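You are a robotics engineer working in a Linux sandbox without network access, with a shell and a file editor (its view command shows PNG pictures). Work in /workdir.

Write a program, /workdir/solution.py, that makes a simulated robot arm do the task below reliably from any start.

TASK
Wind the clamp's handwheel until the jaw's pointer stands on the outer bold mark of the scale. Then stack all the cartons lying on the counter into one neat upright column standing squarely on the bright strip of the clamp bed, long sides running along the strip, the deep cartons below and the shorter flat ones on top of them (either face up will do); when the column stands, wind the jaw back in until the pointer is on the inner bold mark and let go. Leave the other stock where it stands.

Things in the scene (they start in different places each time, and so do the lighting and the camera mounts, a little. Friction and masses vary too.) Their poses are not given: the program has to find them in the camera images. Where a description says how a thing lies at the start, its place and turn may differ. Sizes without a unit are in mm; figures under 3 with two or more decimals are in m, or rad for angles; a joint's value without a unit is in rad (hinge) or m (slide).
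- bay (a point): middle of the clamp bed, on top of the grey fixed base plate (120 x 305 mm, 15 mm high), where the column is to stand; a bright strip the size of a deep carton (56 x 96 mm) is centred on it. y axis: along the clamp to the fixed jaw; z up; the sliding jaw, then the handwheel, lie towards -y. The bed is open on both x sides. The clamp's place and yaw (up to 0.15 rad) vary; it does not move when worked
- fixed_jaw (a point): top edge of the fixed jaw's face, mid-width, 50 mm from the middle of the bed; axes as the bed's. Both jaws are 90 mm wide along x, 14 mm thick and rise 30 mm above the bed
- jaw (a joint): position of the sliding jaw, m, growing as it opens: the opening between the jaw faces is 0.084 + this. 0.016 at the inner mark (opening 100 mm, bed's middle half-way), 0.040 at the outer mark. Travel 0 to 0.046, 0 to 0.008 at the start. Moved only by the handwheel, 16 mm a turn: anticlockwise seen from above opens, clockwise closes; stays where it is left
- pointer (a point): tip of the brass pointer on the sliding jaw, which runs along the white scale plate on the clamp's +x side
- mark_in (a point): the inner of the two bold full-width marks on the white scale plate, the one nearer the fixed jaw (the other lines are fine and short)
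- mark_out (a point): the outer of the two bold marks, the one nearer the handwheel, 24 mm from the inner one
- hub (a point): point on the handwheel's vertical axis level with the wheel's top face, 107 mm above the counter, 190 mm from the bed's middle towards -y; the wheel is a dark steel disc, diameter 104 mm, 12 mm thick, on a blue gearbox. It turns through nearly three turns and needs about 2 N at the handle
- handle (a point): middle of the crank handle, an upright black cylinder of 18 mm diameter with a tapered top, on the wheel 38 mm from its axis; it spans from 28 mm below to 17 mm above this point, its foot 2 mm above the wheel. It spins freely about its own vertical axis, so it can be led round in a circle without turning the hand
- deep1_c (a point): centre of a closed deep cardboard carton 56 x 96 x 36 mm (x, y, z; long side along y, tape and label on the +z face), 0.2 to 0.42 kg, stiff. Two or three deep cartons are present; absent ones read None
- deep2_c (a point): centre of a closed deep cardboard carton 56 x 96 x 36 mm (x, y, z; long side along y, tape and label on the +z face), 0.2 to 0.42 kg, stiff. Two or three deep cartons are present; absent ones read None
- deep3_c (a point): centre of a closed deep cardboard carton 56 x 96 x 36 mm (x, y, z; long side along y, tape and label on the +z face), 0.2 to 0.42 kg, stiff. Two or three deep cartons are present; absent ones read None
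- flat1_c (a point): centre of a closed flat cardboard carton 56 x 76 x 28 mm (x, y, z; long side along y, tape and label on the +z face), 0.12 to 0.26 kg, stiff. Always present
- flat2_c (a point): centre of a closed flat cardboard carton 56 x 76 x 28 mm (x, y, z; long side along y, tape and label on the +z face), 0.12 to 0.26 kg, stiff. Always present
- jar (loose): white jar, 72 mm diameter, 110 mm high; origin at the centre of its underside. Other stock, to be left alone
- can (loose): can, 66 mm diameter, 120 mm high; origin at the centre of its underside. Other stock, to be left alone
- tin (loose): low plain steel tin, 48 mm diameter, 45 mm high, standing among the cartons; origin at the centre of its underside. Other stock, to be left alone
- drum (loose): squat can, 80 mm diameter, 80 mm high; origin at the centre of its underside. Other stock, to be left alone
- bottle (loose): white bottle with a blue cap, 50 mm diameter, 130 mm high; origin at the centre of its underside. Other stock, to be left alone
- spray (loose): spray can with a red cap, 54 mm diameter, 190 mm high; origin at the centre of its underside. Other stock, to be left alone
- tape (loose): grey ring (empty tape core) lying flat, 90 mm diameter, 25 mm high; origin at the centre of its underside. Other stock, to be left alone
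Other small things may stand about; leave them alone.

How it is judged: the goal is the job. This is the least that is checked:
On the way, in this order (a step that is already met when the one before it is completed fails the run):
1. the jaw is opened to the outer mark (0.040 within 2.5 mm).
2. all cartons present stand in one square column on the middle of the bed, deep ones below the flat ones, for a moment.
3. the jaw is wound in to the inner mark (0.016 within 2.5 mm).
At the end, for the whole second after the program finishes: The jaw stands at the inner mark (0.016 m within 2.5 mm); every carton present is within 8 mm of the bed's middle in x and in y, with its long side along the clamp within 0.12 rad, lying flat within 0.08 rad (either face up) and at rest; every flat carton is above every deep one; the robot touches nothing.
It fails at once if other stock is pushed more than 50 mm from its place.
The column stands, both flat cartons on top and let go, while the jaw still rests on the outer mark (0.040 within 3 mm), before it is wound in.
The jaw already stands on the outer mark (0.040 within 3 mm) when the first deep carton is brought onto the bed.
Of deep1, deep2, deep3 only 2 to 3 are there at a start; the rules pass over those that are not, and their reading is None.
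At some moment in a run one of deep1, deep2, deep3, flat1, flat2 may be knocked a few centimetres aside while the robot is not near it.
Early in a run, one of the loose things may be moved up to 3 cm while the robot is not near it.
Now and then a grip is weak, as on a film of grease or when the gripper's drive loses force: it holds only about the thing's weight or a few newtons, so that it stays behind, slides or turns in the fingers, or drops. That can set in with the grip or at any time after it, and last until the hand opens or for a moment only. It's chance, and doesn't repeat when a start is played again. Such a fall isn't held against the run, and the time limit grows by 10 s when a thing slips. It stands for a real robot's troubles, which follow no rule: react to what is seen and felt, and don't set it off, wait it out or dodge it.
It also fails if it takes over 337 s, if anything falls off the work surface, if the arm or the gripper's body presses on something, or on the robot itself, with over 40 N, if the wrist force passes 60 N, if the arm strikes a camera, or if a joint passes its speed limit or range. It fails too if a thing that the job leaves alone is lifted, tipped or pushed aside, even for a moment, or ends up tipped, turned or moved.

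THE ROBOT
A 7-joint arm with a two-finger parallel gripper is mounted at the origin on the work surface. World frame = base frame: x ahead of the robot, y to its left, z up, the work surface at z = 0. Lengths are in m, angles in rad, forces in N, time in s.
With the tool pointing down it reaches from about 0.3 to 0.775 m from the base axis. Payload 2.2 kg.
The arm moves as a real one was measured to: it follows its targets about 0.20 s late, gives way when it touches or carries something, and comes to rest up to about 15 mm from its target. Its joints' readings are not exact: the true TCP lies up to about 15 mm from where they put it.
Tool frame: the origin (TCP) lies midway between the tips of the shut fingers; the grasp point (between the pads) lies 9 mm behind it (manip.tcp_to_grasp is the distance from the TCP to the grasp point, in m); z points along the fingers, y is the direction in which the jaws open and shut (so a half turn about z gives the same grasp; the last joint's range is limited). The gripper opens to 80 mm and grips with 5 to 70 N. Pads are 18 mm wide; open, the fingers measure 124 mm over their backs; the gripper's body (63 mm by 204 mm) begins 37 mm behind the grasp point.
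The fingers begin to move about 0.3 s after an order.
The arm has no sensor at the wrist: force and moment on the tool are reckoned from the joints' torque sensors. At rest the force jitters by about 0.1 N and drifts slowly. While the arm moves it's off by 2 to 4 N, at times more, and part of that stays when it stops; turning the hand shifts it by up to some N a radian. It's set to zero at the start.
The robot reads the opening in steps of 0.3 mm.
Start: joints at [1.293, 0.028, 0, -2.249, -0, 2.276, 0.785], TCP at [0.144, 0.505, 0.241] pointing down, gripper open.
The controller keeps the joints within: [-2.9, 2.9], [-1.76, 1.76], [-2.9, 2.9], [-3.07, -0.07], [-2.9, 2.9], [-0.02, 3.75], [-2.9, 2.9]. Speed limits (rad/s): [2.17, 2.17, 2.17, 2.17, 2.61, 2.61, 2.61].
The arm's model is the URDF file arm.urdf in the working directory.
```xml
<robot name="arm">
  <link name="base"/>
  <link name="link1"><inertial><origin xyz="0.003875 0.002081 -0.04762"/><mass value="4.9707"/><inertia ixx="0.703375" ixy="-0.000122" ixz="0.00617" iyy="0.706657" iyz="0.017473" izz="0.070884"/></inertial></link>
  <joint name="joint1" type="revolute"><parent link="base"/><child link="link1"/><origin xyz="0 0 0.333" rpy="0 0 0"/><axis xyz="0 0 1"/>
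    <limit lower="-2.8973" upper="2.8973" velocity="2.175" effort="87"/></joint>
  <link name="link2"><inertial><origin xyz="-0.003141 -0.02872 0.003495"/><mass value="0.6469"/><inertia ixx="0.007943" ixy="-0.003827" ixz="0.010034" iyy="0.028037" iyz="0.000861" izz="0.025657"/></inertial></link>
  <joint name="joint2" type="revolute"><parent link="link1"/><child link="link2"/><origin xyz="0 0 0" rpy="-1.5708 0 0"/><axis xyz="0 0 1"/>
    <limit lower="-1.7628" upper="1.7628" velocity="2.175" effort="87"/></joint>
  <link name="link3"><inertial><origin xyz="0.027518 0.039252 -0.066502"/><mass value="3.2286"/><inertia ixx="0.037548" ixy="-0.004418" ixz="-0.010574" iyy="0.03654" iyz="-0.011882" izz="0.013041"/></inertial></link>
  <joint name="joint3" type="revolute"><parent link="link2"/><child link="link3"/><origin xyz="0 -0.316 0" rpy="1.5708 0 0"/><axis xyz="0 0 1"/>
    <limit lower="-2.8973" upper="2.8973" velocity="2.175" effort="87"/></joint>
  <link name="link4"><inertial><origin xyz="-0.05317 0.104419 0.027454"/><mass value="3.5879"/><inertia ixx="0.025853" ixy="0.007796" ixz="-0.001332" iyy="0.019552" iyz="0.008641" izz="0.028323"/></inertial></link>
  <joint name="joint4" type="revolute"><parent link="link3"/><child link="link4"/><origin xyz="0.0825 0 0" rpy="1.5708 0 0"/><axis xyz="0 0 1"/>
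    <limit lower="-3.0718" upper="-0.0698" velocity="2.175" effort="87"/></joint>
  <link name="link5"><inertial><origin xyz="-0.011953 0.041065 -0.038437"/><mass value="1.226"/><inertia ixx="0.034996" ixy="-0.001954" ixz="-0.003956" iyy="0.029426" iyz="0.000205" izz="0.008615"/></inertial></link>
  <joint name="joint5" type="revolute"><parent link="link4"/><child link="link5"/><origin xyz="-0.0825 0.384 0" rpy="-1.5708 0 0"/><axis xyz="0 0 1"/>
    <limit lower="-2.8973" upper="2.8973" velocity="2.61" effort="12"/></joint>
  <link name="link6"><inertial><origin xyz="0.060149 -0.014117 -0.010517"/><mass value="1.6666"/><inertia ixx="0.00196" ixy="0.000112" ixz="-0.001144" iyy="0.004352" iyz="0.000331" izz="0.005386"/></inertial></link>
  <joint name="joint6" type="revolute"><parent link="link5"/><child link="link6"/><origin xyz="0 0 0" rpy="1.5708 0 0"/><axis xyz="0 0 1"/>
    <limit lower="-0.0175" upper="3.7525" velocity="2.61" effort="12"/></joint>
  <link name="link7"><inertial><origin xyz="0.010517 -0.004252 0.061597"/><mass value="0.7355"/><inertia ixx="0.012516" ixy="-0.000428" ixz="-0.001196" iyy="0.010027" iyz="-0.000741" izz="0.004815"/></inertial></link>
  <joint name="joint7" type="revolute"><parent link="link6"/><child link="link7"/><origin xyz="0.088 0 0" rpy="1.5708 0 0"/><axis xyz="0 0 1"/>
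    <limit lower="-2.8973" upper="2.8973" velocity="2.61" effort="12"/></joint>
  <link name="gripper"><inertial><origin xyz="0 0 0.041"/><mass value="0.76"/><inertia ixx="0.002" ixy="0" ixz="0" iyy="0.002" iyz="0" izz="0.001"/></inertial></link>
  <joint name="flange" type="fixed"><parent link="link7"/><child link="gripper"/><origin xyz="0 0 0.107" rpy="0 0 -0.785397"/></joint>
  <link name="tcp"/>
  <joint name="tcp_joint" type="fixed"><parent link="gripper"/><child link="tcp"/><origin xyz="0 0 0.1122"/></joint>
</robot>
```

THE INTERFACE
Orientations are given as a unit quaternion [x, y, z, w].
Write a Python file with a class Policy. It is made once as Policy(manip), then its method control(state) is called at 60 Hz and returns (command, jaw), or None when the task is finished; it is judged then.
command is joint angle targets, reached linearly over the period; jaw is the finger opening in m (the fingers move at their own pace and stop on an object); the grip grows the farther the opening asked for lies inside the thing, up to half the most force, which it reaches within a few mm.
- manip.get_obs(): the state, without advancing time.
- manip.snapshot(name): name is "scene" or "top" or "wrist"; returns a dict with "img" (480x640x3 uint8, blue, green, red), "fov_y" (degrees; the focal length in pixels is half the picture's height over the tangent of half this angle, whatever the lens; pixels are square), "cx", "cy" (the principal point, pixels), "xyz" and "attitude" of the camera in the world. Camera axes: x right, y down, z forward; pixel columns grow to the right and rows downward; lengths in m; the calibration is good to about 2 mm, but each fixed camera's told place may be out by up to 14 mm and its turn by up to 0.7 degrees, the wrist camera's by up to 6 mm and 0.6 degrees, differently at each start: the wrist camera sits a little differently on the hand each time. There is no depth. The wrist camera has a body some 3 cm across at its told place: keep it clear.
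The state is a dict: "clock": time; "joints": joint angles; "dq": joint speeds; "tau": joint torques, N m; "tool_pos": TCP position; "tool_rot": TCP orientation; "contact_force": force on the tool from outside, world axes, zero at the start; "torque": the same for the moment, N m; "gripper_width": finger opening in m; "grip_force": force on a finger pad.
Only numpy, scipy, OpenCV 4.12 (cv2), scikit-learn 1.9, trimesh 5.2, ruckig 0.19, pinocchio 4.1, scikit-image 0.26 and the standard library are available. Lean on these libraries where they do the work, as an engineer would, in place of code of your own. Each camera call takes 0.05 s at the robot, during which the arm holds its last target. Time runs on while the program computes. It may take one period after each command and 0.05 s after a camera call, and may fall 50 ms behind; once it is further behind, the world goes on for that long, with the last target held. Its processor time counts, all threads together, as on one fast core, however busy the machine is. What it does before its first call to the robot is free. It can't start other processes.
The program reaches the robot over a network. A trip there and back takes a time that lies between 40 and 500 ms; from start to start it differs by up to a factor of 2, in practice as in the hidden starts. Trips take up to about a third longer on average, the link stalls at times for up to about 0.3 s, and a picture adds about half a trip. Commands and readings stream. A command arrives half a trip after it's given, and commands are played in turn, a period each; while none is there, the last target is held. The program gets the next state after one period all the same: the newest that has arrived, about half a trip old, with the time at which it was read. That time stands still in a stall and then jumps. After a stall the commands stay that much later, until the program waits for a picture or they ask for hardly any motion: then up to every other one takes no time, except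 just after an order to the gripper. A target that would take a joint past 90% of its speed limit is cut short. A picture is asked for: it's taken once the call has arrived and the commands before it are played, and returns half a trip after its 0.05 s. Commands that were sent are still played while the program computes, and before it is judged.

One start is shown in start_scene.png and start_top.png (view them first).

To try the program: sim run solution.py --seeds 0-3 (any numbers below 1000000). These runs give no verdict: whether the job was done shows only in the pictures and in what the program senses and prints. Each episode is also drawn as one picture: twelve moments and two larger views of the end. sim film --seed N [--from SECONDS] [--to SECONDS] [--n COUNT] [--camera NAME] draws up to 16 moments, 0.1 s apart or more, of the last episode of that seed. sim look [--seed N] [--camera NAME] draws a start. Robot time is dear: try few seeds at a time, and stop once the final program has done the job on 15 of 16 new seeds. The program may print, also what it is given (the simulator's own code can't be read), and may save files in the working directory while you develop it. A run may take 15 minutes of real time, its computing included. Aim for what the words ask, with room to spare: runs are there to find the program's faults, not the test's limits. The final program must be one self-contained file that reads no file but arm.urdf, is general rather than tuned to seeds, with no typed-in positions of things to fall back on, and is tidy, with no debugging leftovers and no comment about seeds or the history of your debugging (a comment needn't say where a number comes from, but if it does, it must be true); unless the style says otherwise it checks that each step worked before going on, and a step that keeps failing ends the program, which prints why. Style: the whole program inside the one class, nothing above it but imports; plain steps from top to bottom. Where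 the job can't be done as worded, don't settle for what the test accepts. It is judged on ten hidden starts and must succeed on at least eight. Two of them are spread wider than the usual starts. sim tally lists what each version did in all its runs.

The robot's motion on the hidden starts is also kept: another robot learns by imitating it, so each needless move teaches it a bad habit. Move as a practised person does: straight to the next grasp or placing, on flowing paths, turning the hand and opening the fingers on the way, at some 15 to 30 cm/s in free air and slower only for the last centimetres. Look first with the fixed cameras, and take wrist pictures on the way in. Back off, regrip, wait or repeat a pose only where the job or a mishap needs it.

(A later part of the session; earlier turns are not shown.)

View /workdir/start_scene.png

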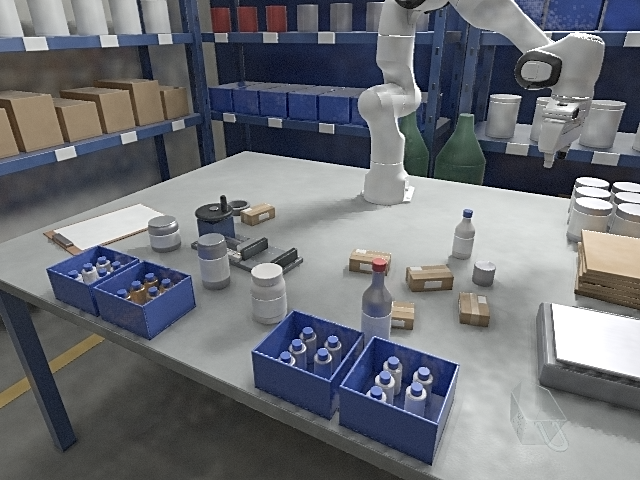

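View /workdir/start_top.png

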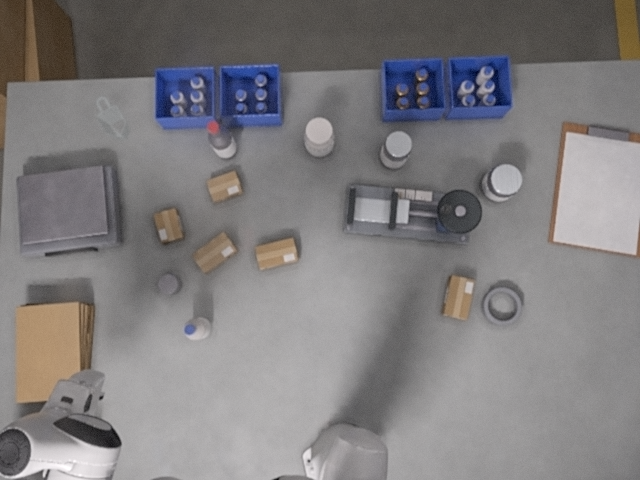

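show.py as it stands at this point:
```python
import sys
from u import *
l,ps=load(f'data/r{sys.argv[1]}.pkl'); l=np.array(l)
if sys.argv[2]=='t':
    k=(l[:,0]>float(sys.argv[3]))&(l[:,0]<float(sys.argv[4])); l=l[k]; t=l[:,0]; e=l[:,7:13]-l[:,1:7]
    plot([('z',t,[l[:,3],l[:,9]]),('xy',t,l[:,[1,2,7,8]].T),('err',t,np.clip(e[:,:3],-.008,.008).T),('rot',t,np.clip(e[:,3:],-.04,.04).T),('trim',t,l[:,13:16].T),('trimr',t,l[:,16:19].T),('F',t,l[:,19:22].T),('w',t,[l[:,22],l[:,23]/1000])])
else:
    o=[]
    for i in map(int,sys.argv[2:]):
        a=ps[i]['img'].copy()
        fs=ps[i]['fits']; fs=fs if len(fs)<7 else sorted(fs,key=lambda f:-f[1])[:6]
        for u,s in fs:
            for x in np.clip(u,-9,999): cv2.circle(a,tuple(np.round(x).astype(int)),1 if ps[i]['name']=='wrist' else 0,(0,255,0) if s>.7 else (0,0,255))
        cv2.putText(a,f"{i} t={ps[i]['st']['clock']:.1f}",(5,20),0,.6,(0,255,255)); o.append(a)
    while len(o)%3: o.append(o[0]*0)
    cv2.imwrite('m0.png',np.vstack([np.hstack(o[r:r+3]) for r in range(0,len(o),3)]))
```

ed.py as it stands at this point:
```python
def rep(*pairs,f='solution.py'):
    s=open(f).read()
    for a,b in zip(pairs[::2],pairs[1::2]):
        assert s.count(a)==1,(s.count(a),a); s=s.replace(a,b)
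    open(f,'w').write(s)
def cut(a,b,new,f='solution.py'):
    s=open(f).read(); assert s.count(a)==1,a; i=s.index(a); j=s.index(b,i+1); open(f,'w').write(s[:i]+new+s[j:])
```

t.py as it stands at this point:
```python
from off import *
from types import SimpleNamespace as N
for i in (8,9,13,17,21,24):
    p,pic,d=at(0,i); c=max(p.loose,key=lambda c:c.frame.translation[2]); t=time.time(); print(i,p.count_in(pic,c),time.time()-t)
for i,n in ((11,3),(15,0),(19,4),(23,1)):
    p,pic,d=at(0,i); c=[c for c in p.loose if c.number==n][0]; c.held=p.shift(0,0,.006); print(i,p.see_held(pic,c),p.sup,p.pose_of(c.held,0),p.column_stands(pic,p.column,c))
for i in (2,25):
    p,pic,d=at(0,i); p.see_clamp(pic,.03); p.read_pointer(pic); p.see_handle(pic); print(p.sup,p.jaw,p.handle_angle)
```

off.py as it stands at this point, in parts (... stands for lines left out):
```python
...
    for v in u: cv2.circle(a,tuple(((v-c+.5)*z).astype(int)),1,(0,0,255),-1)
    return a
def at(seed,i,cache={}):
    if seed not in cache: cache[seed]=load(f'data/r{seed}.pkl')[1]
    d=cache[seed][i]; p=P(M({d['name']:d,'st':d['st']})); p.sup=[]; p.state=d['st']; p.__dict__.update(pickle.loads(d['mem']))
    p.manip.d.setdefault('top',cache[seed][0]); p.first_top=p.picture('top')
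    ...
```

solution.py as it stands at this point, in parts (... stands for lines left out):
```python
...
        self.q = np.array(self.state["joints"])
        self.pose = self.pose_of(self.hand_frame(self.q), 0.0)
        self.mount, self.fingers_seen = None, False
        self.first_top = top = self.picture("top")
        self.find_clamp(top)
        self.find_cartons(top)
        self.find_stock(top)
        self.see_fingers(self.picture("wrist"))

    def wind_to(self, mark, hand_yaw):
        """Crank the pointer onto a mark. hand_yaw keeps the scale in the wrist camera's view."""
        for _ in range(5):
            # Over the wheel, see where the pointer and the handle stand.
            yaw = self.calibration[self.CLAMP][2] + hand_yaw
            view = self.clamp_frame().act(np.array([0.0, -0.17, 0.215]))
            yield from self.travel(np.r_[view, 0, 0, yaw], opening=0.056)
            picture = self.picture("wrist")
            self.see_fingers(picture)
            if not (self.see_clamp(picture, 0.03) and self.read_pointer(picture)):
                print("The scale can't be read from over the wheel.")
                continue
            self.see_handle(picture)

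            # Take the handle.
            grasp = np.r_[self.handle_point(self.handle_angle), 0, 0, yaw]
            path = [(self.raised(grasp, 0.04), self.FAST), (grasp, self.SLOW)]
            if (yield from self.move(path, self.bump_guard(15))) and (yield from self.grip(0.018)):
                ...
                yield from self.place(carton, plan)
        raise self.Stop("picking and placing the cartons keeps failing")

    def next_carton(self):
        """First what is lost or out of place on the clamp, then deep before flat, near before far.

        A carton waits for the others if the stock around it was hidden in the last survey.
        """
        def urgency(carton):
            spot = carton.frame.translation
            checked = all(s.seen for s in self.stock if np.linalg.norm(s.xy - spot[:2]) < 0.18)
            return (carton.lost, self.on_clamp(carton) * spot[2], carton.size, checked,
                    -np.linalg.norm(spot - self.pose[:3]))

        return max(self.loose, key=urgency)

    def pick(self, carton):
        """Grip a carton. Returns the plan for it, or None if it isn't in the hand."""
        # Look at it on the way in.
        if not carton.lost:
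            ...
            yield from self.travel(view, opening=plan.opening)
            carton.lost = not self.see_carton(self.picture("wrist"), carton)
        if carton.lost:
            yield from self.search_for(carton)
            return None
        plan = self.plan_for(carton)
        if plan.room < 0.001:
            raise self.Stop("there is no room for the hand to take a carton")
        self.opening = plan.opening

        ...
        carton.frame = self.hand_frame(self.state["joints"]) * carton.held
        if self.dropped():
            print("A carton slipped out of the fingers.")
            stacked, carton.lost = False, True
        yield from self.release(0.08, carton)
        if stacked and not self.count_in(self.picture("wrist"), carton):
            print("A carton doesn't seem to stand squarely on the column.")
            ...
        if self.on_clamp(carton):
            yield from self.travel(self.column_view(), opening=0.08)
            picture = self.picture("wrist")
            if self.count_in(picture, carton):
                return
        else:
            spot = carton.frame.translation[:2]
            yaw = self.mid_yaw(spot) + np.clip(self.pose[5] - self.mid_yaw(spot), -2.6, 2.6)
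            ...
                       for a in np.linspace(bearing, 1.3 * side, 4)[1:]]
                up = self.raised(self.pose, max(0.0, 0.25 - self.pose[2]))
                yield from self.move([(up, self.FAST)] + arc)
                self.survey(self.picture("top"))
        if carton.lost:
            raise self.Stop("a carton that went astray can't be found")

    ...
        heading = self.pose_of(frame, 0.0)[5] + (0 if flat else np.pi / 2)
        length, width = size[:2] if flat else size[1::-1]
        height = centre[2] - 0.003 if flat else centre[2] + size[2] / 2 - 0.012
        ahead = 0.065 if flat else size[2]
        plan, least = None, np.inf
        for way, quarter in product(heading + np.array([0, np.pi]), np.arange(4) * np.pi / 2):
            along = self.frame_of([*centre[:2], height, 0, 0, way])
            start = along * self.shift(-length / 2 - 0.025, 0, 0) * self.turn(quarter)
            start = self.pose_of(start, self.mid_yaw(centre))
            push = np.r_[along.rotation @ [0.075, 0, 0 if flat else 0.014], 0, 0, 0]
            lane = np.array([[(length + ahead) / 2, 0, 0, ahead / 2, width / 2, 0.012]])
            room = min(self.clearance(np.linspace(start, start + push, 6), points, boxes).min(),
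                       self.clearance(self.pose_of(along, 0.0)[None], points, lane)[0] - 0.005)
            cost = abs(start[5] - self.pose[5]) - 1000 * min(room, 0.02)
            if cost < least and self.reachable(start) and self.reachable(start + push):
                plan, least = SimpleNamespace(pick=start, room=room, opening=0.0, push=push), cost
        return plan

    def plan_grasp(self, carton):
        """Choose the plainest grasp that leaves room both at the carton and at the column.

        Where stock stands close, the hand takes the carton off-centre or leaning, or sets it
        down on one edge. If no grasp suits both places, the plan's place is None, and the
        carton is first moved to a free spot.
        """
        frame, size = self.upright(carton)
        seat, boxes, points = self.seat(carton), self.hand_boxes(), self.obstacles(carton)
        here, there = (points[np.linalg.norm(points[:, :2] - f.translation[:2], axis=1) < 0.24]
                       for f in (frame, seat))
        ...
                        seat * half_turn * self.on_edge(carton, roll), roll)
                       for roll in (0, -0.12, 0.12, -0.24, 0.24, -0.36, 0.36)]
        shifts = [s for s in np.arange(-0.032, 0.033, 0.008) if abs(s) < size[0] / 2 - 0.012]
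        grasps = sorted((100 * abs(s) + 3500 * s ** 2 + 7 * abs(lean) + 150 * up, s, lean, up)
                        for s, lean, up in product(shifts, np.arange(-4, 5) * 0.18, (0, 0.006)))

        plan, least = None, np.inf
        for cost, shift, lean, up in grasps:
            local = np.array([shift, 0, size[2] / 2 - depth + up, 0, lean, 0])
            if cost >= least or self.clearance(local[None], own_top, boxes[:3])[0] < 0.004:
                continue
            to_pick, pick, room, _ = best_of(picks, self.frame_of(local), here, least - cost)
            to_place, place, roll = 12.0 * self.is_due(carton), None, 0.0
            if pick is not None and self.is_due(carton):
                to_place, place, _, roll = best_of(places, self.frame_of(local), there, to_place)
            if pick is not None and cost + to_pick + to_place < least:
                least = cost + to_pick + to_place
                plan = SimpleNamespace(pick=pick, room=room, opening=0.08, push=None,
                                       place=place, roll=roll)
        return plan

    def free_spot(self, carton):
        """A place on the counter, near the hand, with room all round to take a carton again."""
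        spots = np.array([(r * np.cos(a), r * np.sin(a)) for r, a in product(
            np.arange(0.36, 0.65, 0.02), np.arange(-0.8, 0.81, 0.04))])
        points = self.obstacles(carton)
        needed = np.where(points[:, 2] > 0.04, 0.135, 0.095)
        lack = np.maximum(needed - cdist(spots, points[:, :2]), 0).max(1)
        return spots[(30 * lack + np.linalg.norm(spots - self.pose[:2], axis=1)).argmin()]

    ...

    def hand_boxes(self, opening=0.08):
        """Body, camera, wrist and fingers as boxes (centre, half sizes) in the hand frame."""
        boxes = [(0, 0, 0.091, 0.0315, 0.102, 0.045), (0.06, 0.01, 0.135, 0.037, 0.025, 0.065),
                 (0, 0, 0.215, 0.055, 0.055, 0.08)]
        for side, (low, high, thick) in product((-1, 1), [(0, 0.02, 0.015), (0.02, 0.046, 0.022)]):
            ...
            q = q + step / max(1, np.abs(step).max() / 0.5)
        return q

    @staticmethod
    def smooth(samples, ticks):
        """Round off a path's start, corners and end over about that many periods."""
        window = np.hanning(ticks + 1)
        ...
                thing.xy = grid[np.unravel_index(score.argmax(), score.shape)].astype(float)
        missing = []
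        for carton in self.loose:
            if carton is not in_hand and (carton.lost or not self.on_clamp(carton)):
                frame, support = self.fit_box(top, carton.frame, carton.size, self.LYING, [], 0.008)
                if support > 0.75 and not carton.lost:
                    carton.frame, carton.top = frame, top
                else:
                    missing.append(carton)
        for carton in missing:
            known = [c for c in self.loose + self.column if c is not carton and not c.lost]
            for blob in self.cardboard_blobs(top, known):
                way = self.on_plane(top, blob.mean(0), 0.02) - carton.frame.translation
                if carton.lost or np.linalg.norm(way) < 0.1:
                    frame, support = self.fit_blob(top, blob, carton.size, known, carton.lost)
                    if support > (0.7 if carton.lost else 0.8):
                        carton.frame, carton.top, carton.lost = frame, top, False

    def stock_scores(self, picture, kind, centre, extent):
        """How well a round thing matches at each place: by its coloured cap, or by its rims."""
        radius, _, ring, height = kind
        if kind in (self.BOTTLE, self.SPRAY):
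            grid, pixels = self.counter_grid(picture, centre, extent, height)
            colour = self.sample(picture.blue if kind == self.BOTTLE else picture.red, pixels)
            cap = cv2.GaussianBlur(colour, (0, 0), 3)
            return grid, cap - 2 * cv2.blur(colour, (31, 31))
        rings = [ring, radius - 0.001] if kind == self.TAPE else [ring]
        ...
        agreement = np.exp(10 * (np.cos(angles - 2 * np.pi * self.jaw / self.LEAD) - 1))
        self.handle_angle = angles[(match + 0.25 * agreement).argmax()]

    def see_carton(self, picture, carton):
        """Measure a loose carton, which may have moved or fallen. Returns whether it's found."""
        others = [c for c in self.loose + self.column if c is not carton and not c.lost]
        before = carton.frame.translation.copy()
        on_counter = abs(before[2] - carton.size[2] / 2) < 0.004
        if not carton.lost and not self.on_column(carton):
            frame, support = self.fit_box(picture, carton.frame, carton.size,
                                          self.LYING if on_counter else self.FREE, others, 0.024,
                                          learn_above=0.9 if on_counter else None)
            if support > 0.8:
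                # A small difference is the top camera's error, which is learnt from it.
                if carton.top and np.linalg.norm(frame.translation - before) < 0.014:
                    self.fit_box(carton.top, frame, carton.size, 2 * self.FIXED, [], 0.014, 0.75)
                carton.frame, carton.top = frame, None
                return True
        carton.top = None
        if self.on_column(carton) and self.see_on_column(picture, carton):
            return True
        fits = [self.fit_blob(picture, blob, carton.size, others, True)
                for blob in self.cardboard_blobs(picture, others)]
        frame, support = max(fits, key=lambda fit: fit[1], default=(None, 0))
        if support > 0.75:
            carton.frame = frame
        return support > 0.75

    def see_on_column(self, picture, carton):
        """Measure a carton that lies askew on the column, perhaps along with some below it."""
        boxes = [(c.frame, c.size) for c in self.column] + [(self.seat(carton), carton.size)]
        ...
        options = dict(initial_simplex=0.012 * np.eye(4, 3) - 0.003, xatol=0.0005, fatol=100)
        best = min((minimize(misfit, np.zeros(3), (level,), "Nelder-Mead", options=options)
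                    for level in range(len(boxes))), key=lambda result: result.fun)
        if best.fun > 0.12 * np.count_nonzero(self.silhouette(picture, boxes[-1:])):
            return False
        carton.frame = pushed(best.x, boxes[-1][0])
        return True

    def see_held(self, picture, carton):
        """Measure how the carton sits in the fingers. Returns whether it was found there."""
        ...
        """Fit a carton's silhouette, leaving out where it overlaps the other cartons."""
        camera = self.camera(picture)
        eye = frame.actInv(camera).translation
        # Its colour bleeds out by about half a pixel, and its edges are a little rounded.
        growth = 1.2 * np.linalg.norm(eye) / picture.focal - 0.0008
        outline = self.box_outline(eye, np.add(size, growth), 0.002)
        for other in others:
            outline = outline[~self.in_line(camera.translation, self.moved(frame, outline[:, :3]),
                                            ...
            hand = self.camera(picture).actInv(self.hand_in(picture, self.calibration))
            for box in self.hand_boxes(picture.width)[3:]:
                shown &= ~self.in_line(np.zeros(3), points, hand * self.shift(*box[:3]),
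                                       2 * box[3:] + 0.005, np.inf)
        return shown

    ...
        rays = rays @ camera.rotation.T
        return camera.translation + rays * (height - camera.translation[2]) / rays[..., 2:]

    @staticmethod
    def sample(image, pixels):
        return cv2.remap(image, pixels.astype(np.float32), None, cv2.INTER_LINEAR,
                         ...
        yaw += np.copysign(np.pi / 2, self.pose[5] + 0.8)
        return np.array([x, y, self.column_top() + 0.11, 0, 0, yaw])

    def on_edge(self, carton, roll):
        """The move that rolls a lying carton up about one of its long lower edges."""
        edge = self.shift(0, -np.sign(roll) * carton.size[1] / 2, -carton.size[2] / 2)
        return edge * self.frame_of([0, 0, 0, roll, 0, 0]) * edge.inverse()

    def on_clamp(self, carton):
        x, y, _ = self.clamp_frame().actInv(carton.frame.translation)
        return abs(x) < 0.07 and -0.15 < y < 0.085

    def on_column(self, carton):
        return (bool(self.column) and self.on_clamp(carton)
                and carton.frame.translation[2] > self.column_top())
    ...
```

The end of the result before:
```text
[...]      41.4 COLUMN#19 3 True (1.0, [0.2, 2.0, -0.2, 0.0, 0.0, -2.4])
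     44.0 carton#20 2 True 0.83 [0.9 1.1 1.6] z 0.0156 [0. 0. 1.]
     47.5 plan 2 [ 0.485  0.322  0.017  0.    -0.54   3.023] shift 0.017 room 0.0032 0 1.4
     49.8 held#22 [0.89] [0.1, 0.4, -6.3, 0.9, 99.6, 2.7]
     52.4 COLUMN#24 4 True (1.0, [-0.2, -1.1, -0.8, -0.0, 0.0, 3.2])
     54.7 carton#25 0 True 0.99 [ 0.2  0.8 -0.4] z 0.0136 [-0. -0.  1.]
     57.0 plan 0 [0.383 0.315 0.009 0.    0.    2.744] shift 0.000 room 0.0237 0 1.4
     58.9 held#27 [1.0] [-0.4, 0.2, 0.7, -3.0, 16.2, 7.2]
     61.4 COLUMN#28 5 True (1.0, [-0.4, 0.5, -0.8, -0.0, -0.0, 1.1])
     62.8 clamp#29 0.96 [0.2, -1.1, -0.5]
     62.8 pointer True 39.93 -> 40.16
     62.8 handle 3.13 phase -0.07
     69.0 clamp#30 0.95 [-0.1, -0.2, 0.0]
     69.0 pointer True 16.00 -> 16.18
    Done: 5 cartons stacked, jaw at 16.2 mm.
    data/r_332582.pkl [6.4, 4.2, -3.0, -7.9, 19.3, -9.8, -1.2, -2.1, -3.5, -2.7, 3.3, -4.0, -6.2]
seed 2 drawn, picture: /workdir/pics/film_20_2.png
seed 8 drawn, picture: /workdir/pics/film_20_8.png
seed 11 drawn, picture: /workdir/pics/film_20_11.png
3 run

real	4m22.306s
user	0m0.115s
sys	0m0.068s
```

```bash
cd /workdir; python show.py 2 7 9 10 11 14 17; mv m0.png a.png; python show.py 8 6 8 10 24 26 29; mv m0.png b.png; python show.py 11 10 12 22; python -c "
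import cv2,numpy as np
cv2.imwrite('m0.png',np.vstack([cv2.imread(f) for f in ('a.png','b.png','m0.png')])); cv2.imwrite('m1.png',np.hstack([cv2.imread(f'pics/film_20_{s}.png')[675:,600:] for s in (2,8,11)]))"; python show.py 2 t 14 37
```

View /workdir/m0.png

View /workdir/m.png

View /workdir/m1.png

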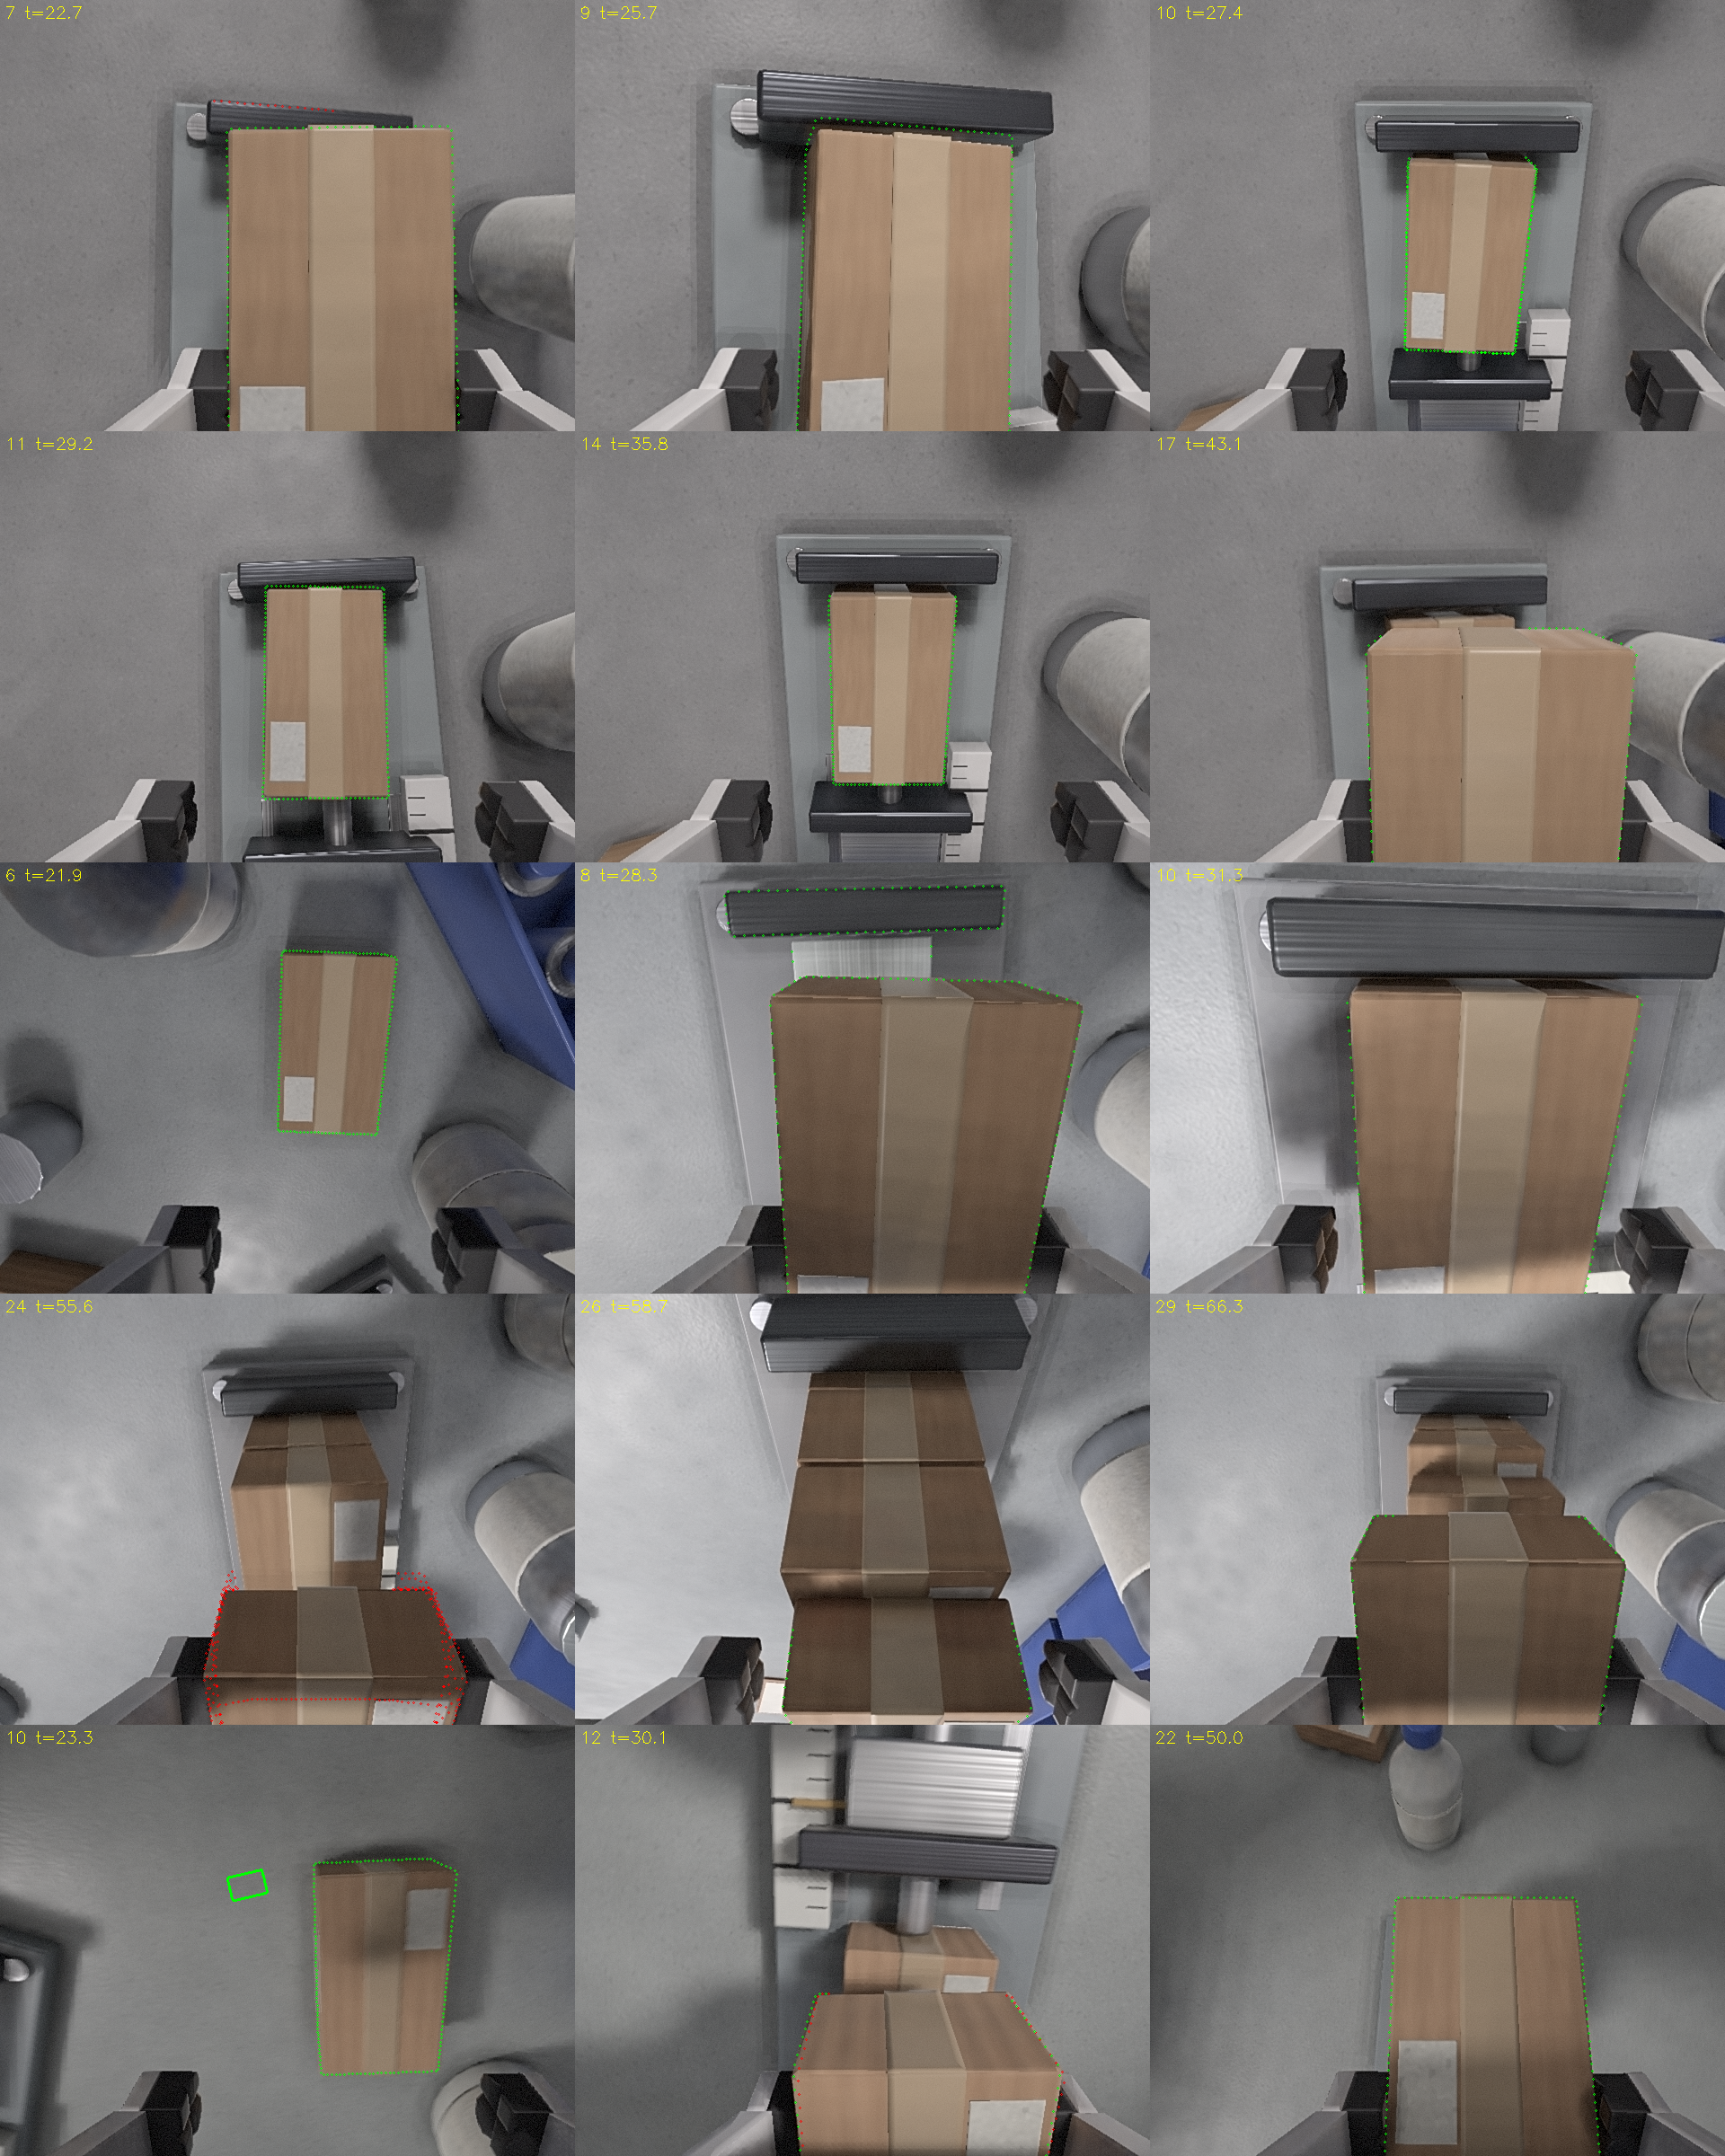

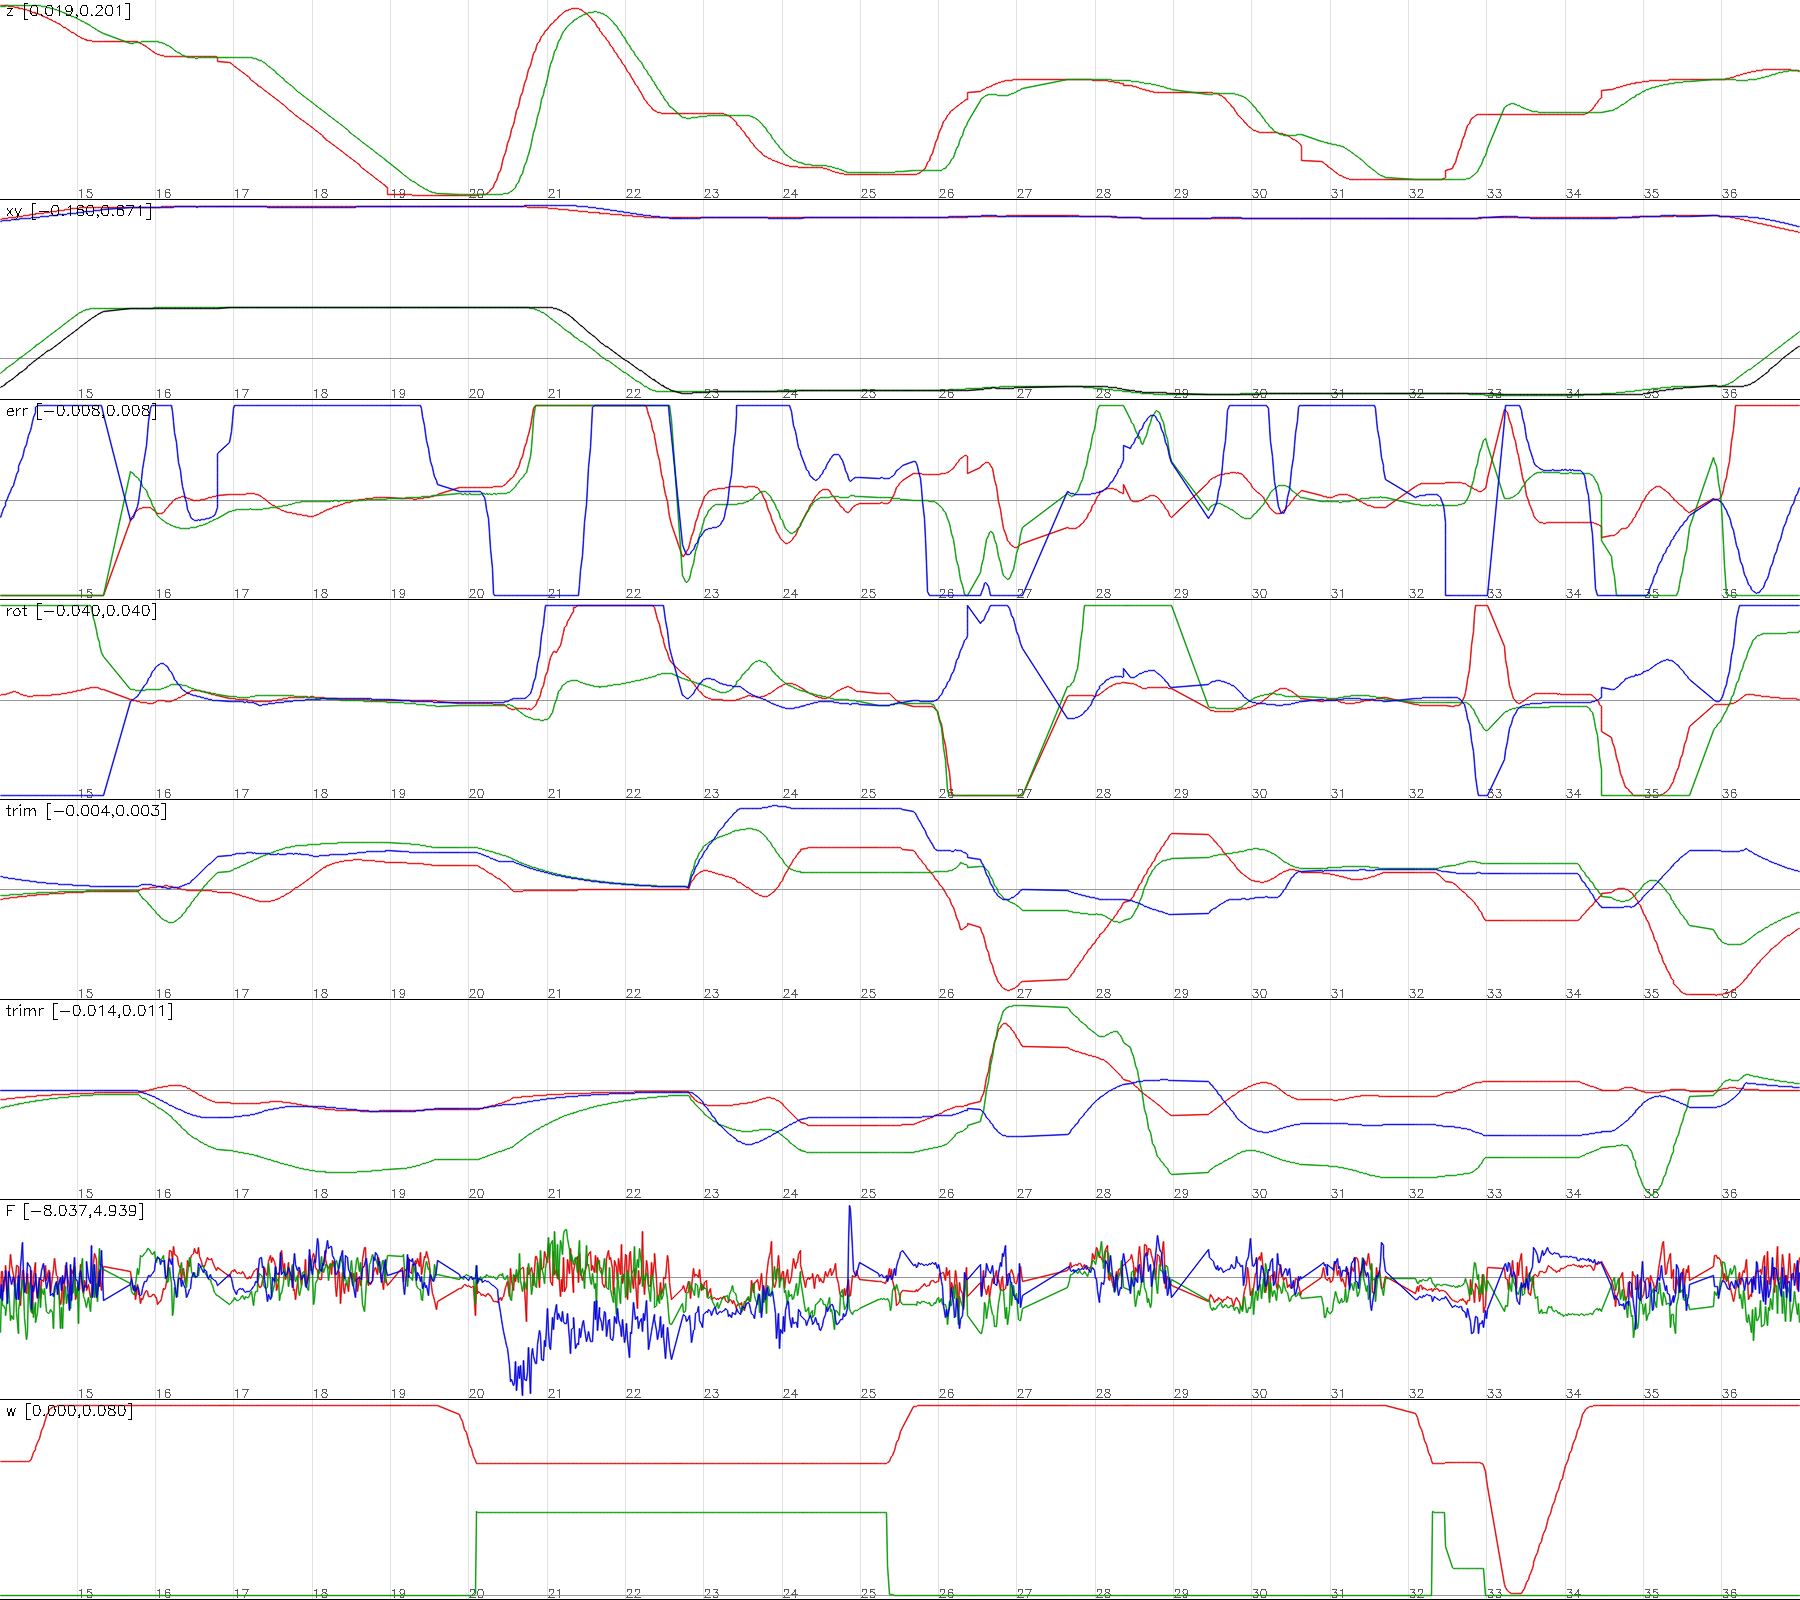

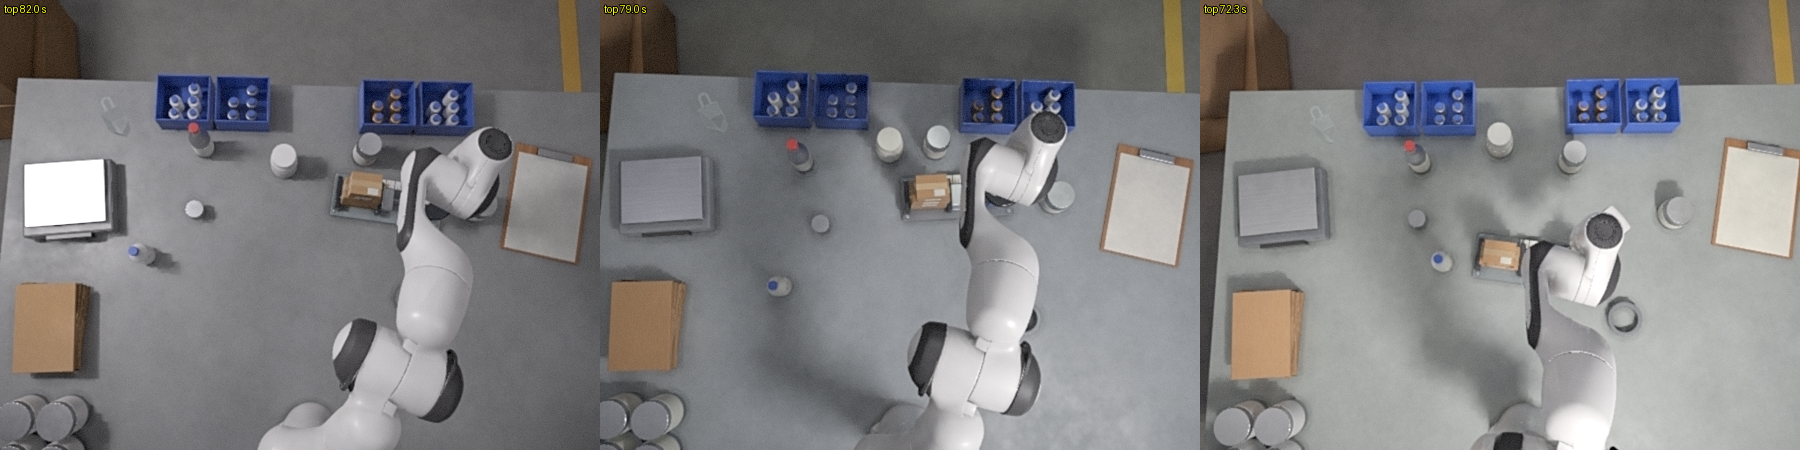

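```bash
cd /workdir; python - <<'E'
from ed import *
cut("    def on_edge(","    def on_clamp",'''    def on_edge(self, carton, roll):
        """The move that rolls a seated carton up onto a long edge, from which it falls back.

        On cardboard that edge stays put; on the smooth bed it slides, and the centre stays put.
        """
        edge = self.shift(0, -np.sign(roll) * carton.size[1] / 2, -carton.size[2] / 2)
        rolled = edge * self.frame_of([0, 0, 0, roll, 0, 0]) * edge.inverse()
        return rolled if self.column else self.shift(0, -0.8 * rolled.translation[1], 0) * rolled

''')
cut("    def on_column(","    @staticmethod\n    def lies_flat","")
cut("    def see_carton","    def see_on_column",'''    def see_carton(self, picture, carton):
        """Measure a loose carton, which may have moved or fallen. Returns whether it's found."""
        others = [c for c in self.loose + self.column if c is not carton and not c.lost]
        before, top, carton.top = carton.frame.translation.copy(), carton.top, None
        if self.column and self.on_clamp(carton) and self.see_on_column(picture, carton):
            return True
        if not carton.lost:
            on_counter = abs(before[2] - carton.size[2] / 2) < 0.004
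            frame, support = self.fit_box(picture, carton.frame, carton.size,
                                          self.LYING if on_counter else self.FREE, others, 0.024,
                                          learn_above=0.85 if on_counter else None)
            if support > 0.75:
                # A small difference is the top camera's error, which is learnt from it.
                if top and np.linalg.norm(frame.translation - before) < 0.012:
                    self.fit_box(top, frame, carton.size, 2 * self.FIXED, [], 0.012, 0.75)
                carton.frame = frame
                return True
        fits = [self.fit_blob(picture, blob, carton.size, others, True)
                for blob in self.cardboard_blobs(picture, others)]
        frame, support = max(fits, key=lambda fit: fit[1], default=(None, 0))
        if support > 0.7:
            carton.frame = frame
        return support > 0.7

''')
rep('''        if best.fun > 0.12 * np.count_nonzero(self.silhouette(picture, boxes[-1:])):
            return False
        carton.frame = pushed(best.x, boxes[-1][0])
        return True
''','''        frame, support = self.fit_box(picture, pushed(best.x, boxes[-1][0]), carton.size,
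                                      self.LYING, self.column, 0.003)
        area = np.count_nonzero(self.silhouette(picture, boxes[-1:]))
        if best.fun > 0.2 * area or support < 0.65:
            return False
        carton.frame = frame
        return True
''',
'''            if self.count_in(picture, carton):
                return
''','''            _, support = self.fit_box(picture, self.seat(carton), carton.size, self.LYING,
                                      self.column, 0.004)
            if support > 0.65 and self.count_in(picture, carton):
                return
''',
'''                self.survey(self.picture("top"))
        if carton.lost:''','''                top = self.picture("top")
                self.survey(top)
                self.find_again(top, carton)
        if carton.lost:''',
'''            yield from self.search_for(carton)
            return None
''','''            yield from self.search_for(carton)
            distance = np.linalg.norm(carton.frame.translation[:2] - self.pose[:2])
            if carton in self.column or distance > 0.04:
                return None
''',
"(carton.lost or not self.on_clamp(carton))","not carton.lost and not self.on_clamp(carton)",
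"if support > 0.75 and not carton.lost:","if support > 0.75:",
"np.add(size, growth), 0.002)","np.add(size, growth), min(0.002, 4 * pixel))",
"        growth = 1.2 * np.linalg.norm(eye) / picture.focal - 0.0008","        growth = 1.2 * pixel - 0.0008",
"        # Its colour bleeds","        pixel = np.linalg.norm(eye) / picture.focal\n        # Its colour bleeds",
"2 * box[3:] + 0.005, np.inf)","2 * box[3:], 0.97)",
"self.see_clamp(picture, 0.03)","self.see_clamp(picture, 0.045)",
'''        for _ in range(5):
            # Over''','''        for attempt in range(5):
            # Over''',
"np.array([0.0, -0.17, 0.215])","np.array([0.004 * attempt, -0.17, 0.215 + 0.01 * attempt])",
'''            self.see_handle(picture)
''','''            self.see_handle(picture)
            if abs(self.jaw - mark) < 0.001:
                return
''',
'''            stacked, carton.lost = False, True
        yield from''','''            self.opening, carton.lost = 0.056, True
            return
        yield from''',
'''(100 * abs(s) + 3500 * s ** 2 + 7 * abs(lean) + 150 * up, s, lean, up)
                        for''','''(120 * abs(s) + 30 * s + 3500 * s ** 2 + 7 * abs(lean) + 150 * up,
                         s, lean, up)
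                        for''')
cut("        for carton in missing:","    def stock_scores",'''        for carton in missing:
            self.find_again(top, carton)

    def find_again(self, top, carton):
        """Look for a carton among the patches of cardboard that no other carton explains."""
        known = [c for c in self.loose + self.column if c is not carton and not c.lost]
        most = 0.65 if carton.lost else 0.8
        fits = [self.fit_blob(top, blob, carton.size, known, carton.lost)
                for blob in self.cardboard_blobs(top, known)
                if carton.lost or np.linalg.norm(
                    self.on_plane(top, blob.mean(0), 0.02) - carton.frame.translation) < 0.1]
        for frame, support in fits:
            if support > most:
                carton.frame, carton.top, carton.lost, most = frame, top, False, support

''')
cut("    def next_carton","    def pick(",'''    def next_carton(self):
        """First what is lost or out of place on the clamp, then deep before flat, near before far.

        A carton waits if it is hemmed in, or if stock beside it was hidden in the last survey.
        """
        def urgency(carton):
            spot = carton.frame.translation
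            roomy = self.room_around(self.upright(carton)[0], self.obstacles(carton)) > 0.009
            checked = all(s.seen for s in self.stock if np.linalg.norm(s.xy - spot[:2]) < 0.18)
            return (carton.lost, self.on_clamp(carton) * spot[2], carton.size, roomy, checked,
                    -np.linalg.norm(spot - self.pose[:3]))

        return max(self.loose, key=urgency)

''')
cut("        ahead = 0.065 if flat","    def plan_grasp",'''        plan, least = None, np.inf
        for way, quarter, far in product(heading + np.array([0, np.pi]), np.arange(4) * np.pi / 2,
                                         (0.03, 0.05, 0.07, 0.09) if flat else (0.055,)):
            along = self.frame_of([*centre[:2], height, 0, 0, way])
            start = along * self.shift(-length / 2 - 0.025, 0, 0) * self.turn(quarter)
            start = self.pose_of(start, self.mid_yaw(centre))
            push = np.r_[along.rotation @ [far + 0.01, 0, 0 if flat else 0.014], 0, 0, 0]
            ahead = far if flat else size[2]
            lane = np.array([[(length + ahead) / 2, 0, 0.02 - height, ahead / 2, width / 2, 0.02]])
            room = min(self.clearance(np.linspace(start, start + push, 6), points, boxes).min(),
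                       self.clearance(self.pose_of(along, 0.0)[None], points, lane)[0] - 0.005)
            gain = flat * min(0.015, self.room_around(along * self.shift(far, 0, 0), points))
            cost = abs(start[5] - self.pose[5]) + 20 * far - 1000 * min(room, 0.014) - 400 * gain
            if cost < least and self.reachable(start) and self.reachable(start + push):
                plan, least = SimpleNamespace(pick=start, room=room, opening=0.0, push=push), cost
        return plan

    def room_around(self, frame, points):
        """The room that a plain grasp would have at a carton with this frame."""
        poses = [self.pose_of(frame * self.turn(yaw), 0.0) for yaw in (0, np.pi)]
        return self.clearance(poses, points, self.hand_boxes()).max()

''')
rep("0.0315, 0.102, 0.045","0.0315, 0.103, 0.045")
E
cat > audit.py <<'E'
import sys
from off import *
for seed in sys.argv[1:]:
    l,ps=load(f'data/r{seed}.pkl'); l=np.array(l); T=[d['st']['clock'] for d in ps]; best={}; 
    for i in range(3,len(ps)):
        p,pic,d=at(seed,i); k=(l[:,0]>T[i-1])&(l[:,0]<=T[i])
        if not k.any(): continue
        for j,s in enumerate(p.stock):
            pts=np.vstack([p.circle(np.r_[s.xy,z],s.kind[0],30) for z in np.arange(s.kind[1],0,-.01)])
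            c=np.array([p.clearance(r[None,7:13],pts,p.hand_boxes(r[22]))[0] for r in l[k][::2]]); best[j]=min(best.get(j,(1,0)),(c.min(),l[k][::2][c.argmin(),0]))
    tops=[i for i,d in enumerate(ps) if d['name']=='top']; p,_,_=at(seed,1); mv=[]
    for s in p.stock:
        u=p.project(p.first_top,p.camera(p.first_top).inverse(),np.r_[s.xy,s.kind[3]]).astype(int); r=int(s.kind[2]*450)+4; g=lambda i,m:cv2.resize(ps[i]['img'][u[1]-r-m:u[1]+r+m,u[0]-r-m:u[0]+r+m],None,fx=4,fy=4,interpolation=2); tr=[]
        for i in tops[1:]:
            _,v,_,loc=cv2.minMaxLoc(cv2.matchTemplate(g(i,16),g(0,0),cv2.TM_CCOEFF_NORMED))
            if v>.88: tr.append((round(T[i]),round(float(np.hypot(loc[0]-64,loc[1]-64)/4*2.3),1)))
        mv.append(None if not tr else (tr[-1][1],[t for t,x in tr if x>1.5][0]) if tr[-1][1]>1.5 else tr[-1][1])
    print(seed,'min clearance',{j:(round(float(c*1e3),1),round(float(t),1)) for j,(c,t) in best.items() if c<.011},'moved',mv)
E
export OMP_NUM_THREADS=1; python audit.py 2 8 11
cat > t.py <<'E'
from off import *
for s,i,n,sh,le,dz in ((8,24,3,.016,.18,.005),(11,12,4,.024,0,.007),(11,22,2,-.016,-.54,-.001),(8,8,4,-.016,0,.001),(2,27,2,0,0,.005),(8,29,2,0,0,.005),(11,27,0,0,0,.005),(2,22,0,0,0,.007),(8,19,0,0,0,.007),(11,17,1,0,0,.007)):
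    p,pic,d=at(s,i); c=[c for c in p.loose if c.number==n][0]; h=c.held=p.frame_of([sh,0,-dz,0,le,0]).inverse(); print(s,i,p.see_held(pic,c),p.sup,p.pose_of(h.actInv(c.held),0)*1e3)
E
python t.py;  python off.py | grep -E "PUSH|^[0-9]" | cut -c1-130 | grep -B1 PUSH
```

```text
2 min clearance {0: (-0.9, 20.8), 1: (7.2, 41.1), 4: (3.1, 33.0)} moved [0.0, 0.0, 0.0, 0.0, 0.0, 0.0, 0.0]
8 min clearance {0: (9.4, 24.3), 4: (6.9, 31.9), 5: (4.5, 24.3)} moved [0.0, 0.6, 0.0, 0.0, 0.8, 0.0, 0.0]
11 min clearance {1: (-0.2, 45.9), 6: (2.5, 47.8)} moved [0.6, 0.0, 0.0, 0.0, 0.8, 0.0, 0.0]
8 24 True [0.97] [-3.6083 -0.3561  3.415  -0.8473 62.5181 15.3053]
11 12 True [0.95] [ 1.507   0.2662  1.9076 -4.5753 21.6225 11.8686]
11 22 True [0.91] [  1.6132   0.4038  -7.2976   0.0484 107.3246   1.4603]
8 8 True [0.81] [  0.736   -0.3144   0.0682   0.6993   6.1083 -21.3016]
2 27 True [1.0] [ -0.4157   0.0893  -0.533    0.7401  35.0353 -11.5931]
8 29 True [1.0] [ 0.3704  0.051   0.0165 -3.8905 35.4387 -4.0787]
11 27 True [0.96] [ 1.5296  0.3395  0.4756 -5.6461 37.0727  1.8015]
2 22 True [0.98] [  1.1311   0.1569   0.6448  -0.1245  20.0927 -10.022 ]
8 19 True [0.91] [ 2.6541  0.0393 -0.0931 -3.2397 12.7163  0.1745]
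11 17 True [0.88] [-2.6536  0.0961  0.6252 -6.5883  6.0762  7.3417]
8 t0.85 [1.0, 0.96, 0.78, 0.99, 0.77, 0.67, 0.99, 0.68, 0.97, 0.99, 0.79, 1.0] [ 0.6189 -0.0496  0.0823] [ 1.3648 -1.5228  1.5867 
   PUSH (0.096, 0.056, 0.036) [ 0.6433  0.0795  0.015   0.     -0.      2.4673] [0.0375 0.0469] 0.016000000000000014
--
14 t0.78 [1.0, 0.99, 0.73, 0.99, 0.8, 0.99, 0.78, 0.68, 0.99, 0.67, 0.94, 1.0] [0.6265 0.0338 0.1185] [-2.0077 -2.6606  0.7175  1.
   PUSH (0.096, 0.056, 0.036) [ 0.4333  0.3227  0.015   0.      0.     -0.856 ] [-0.0604 -0.0524] 0.016017132234451732
```

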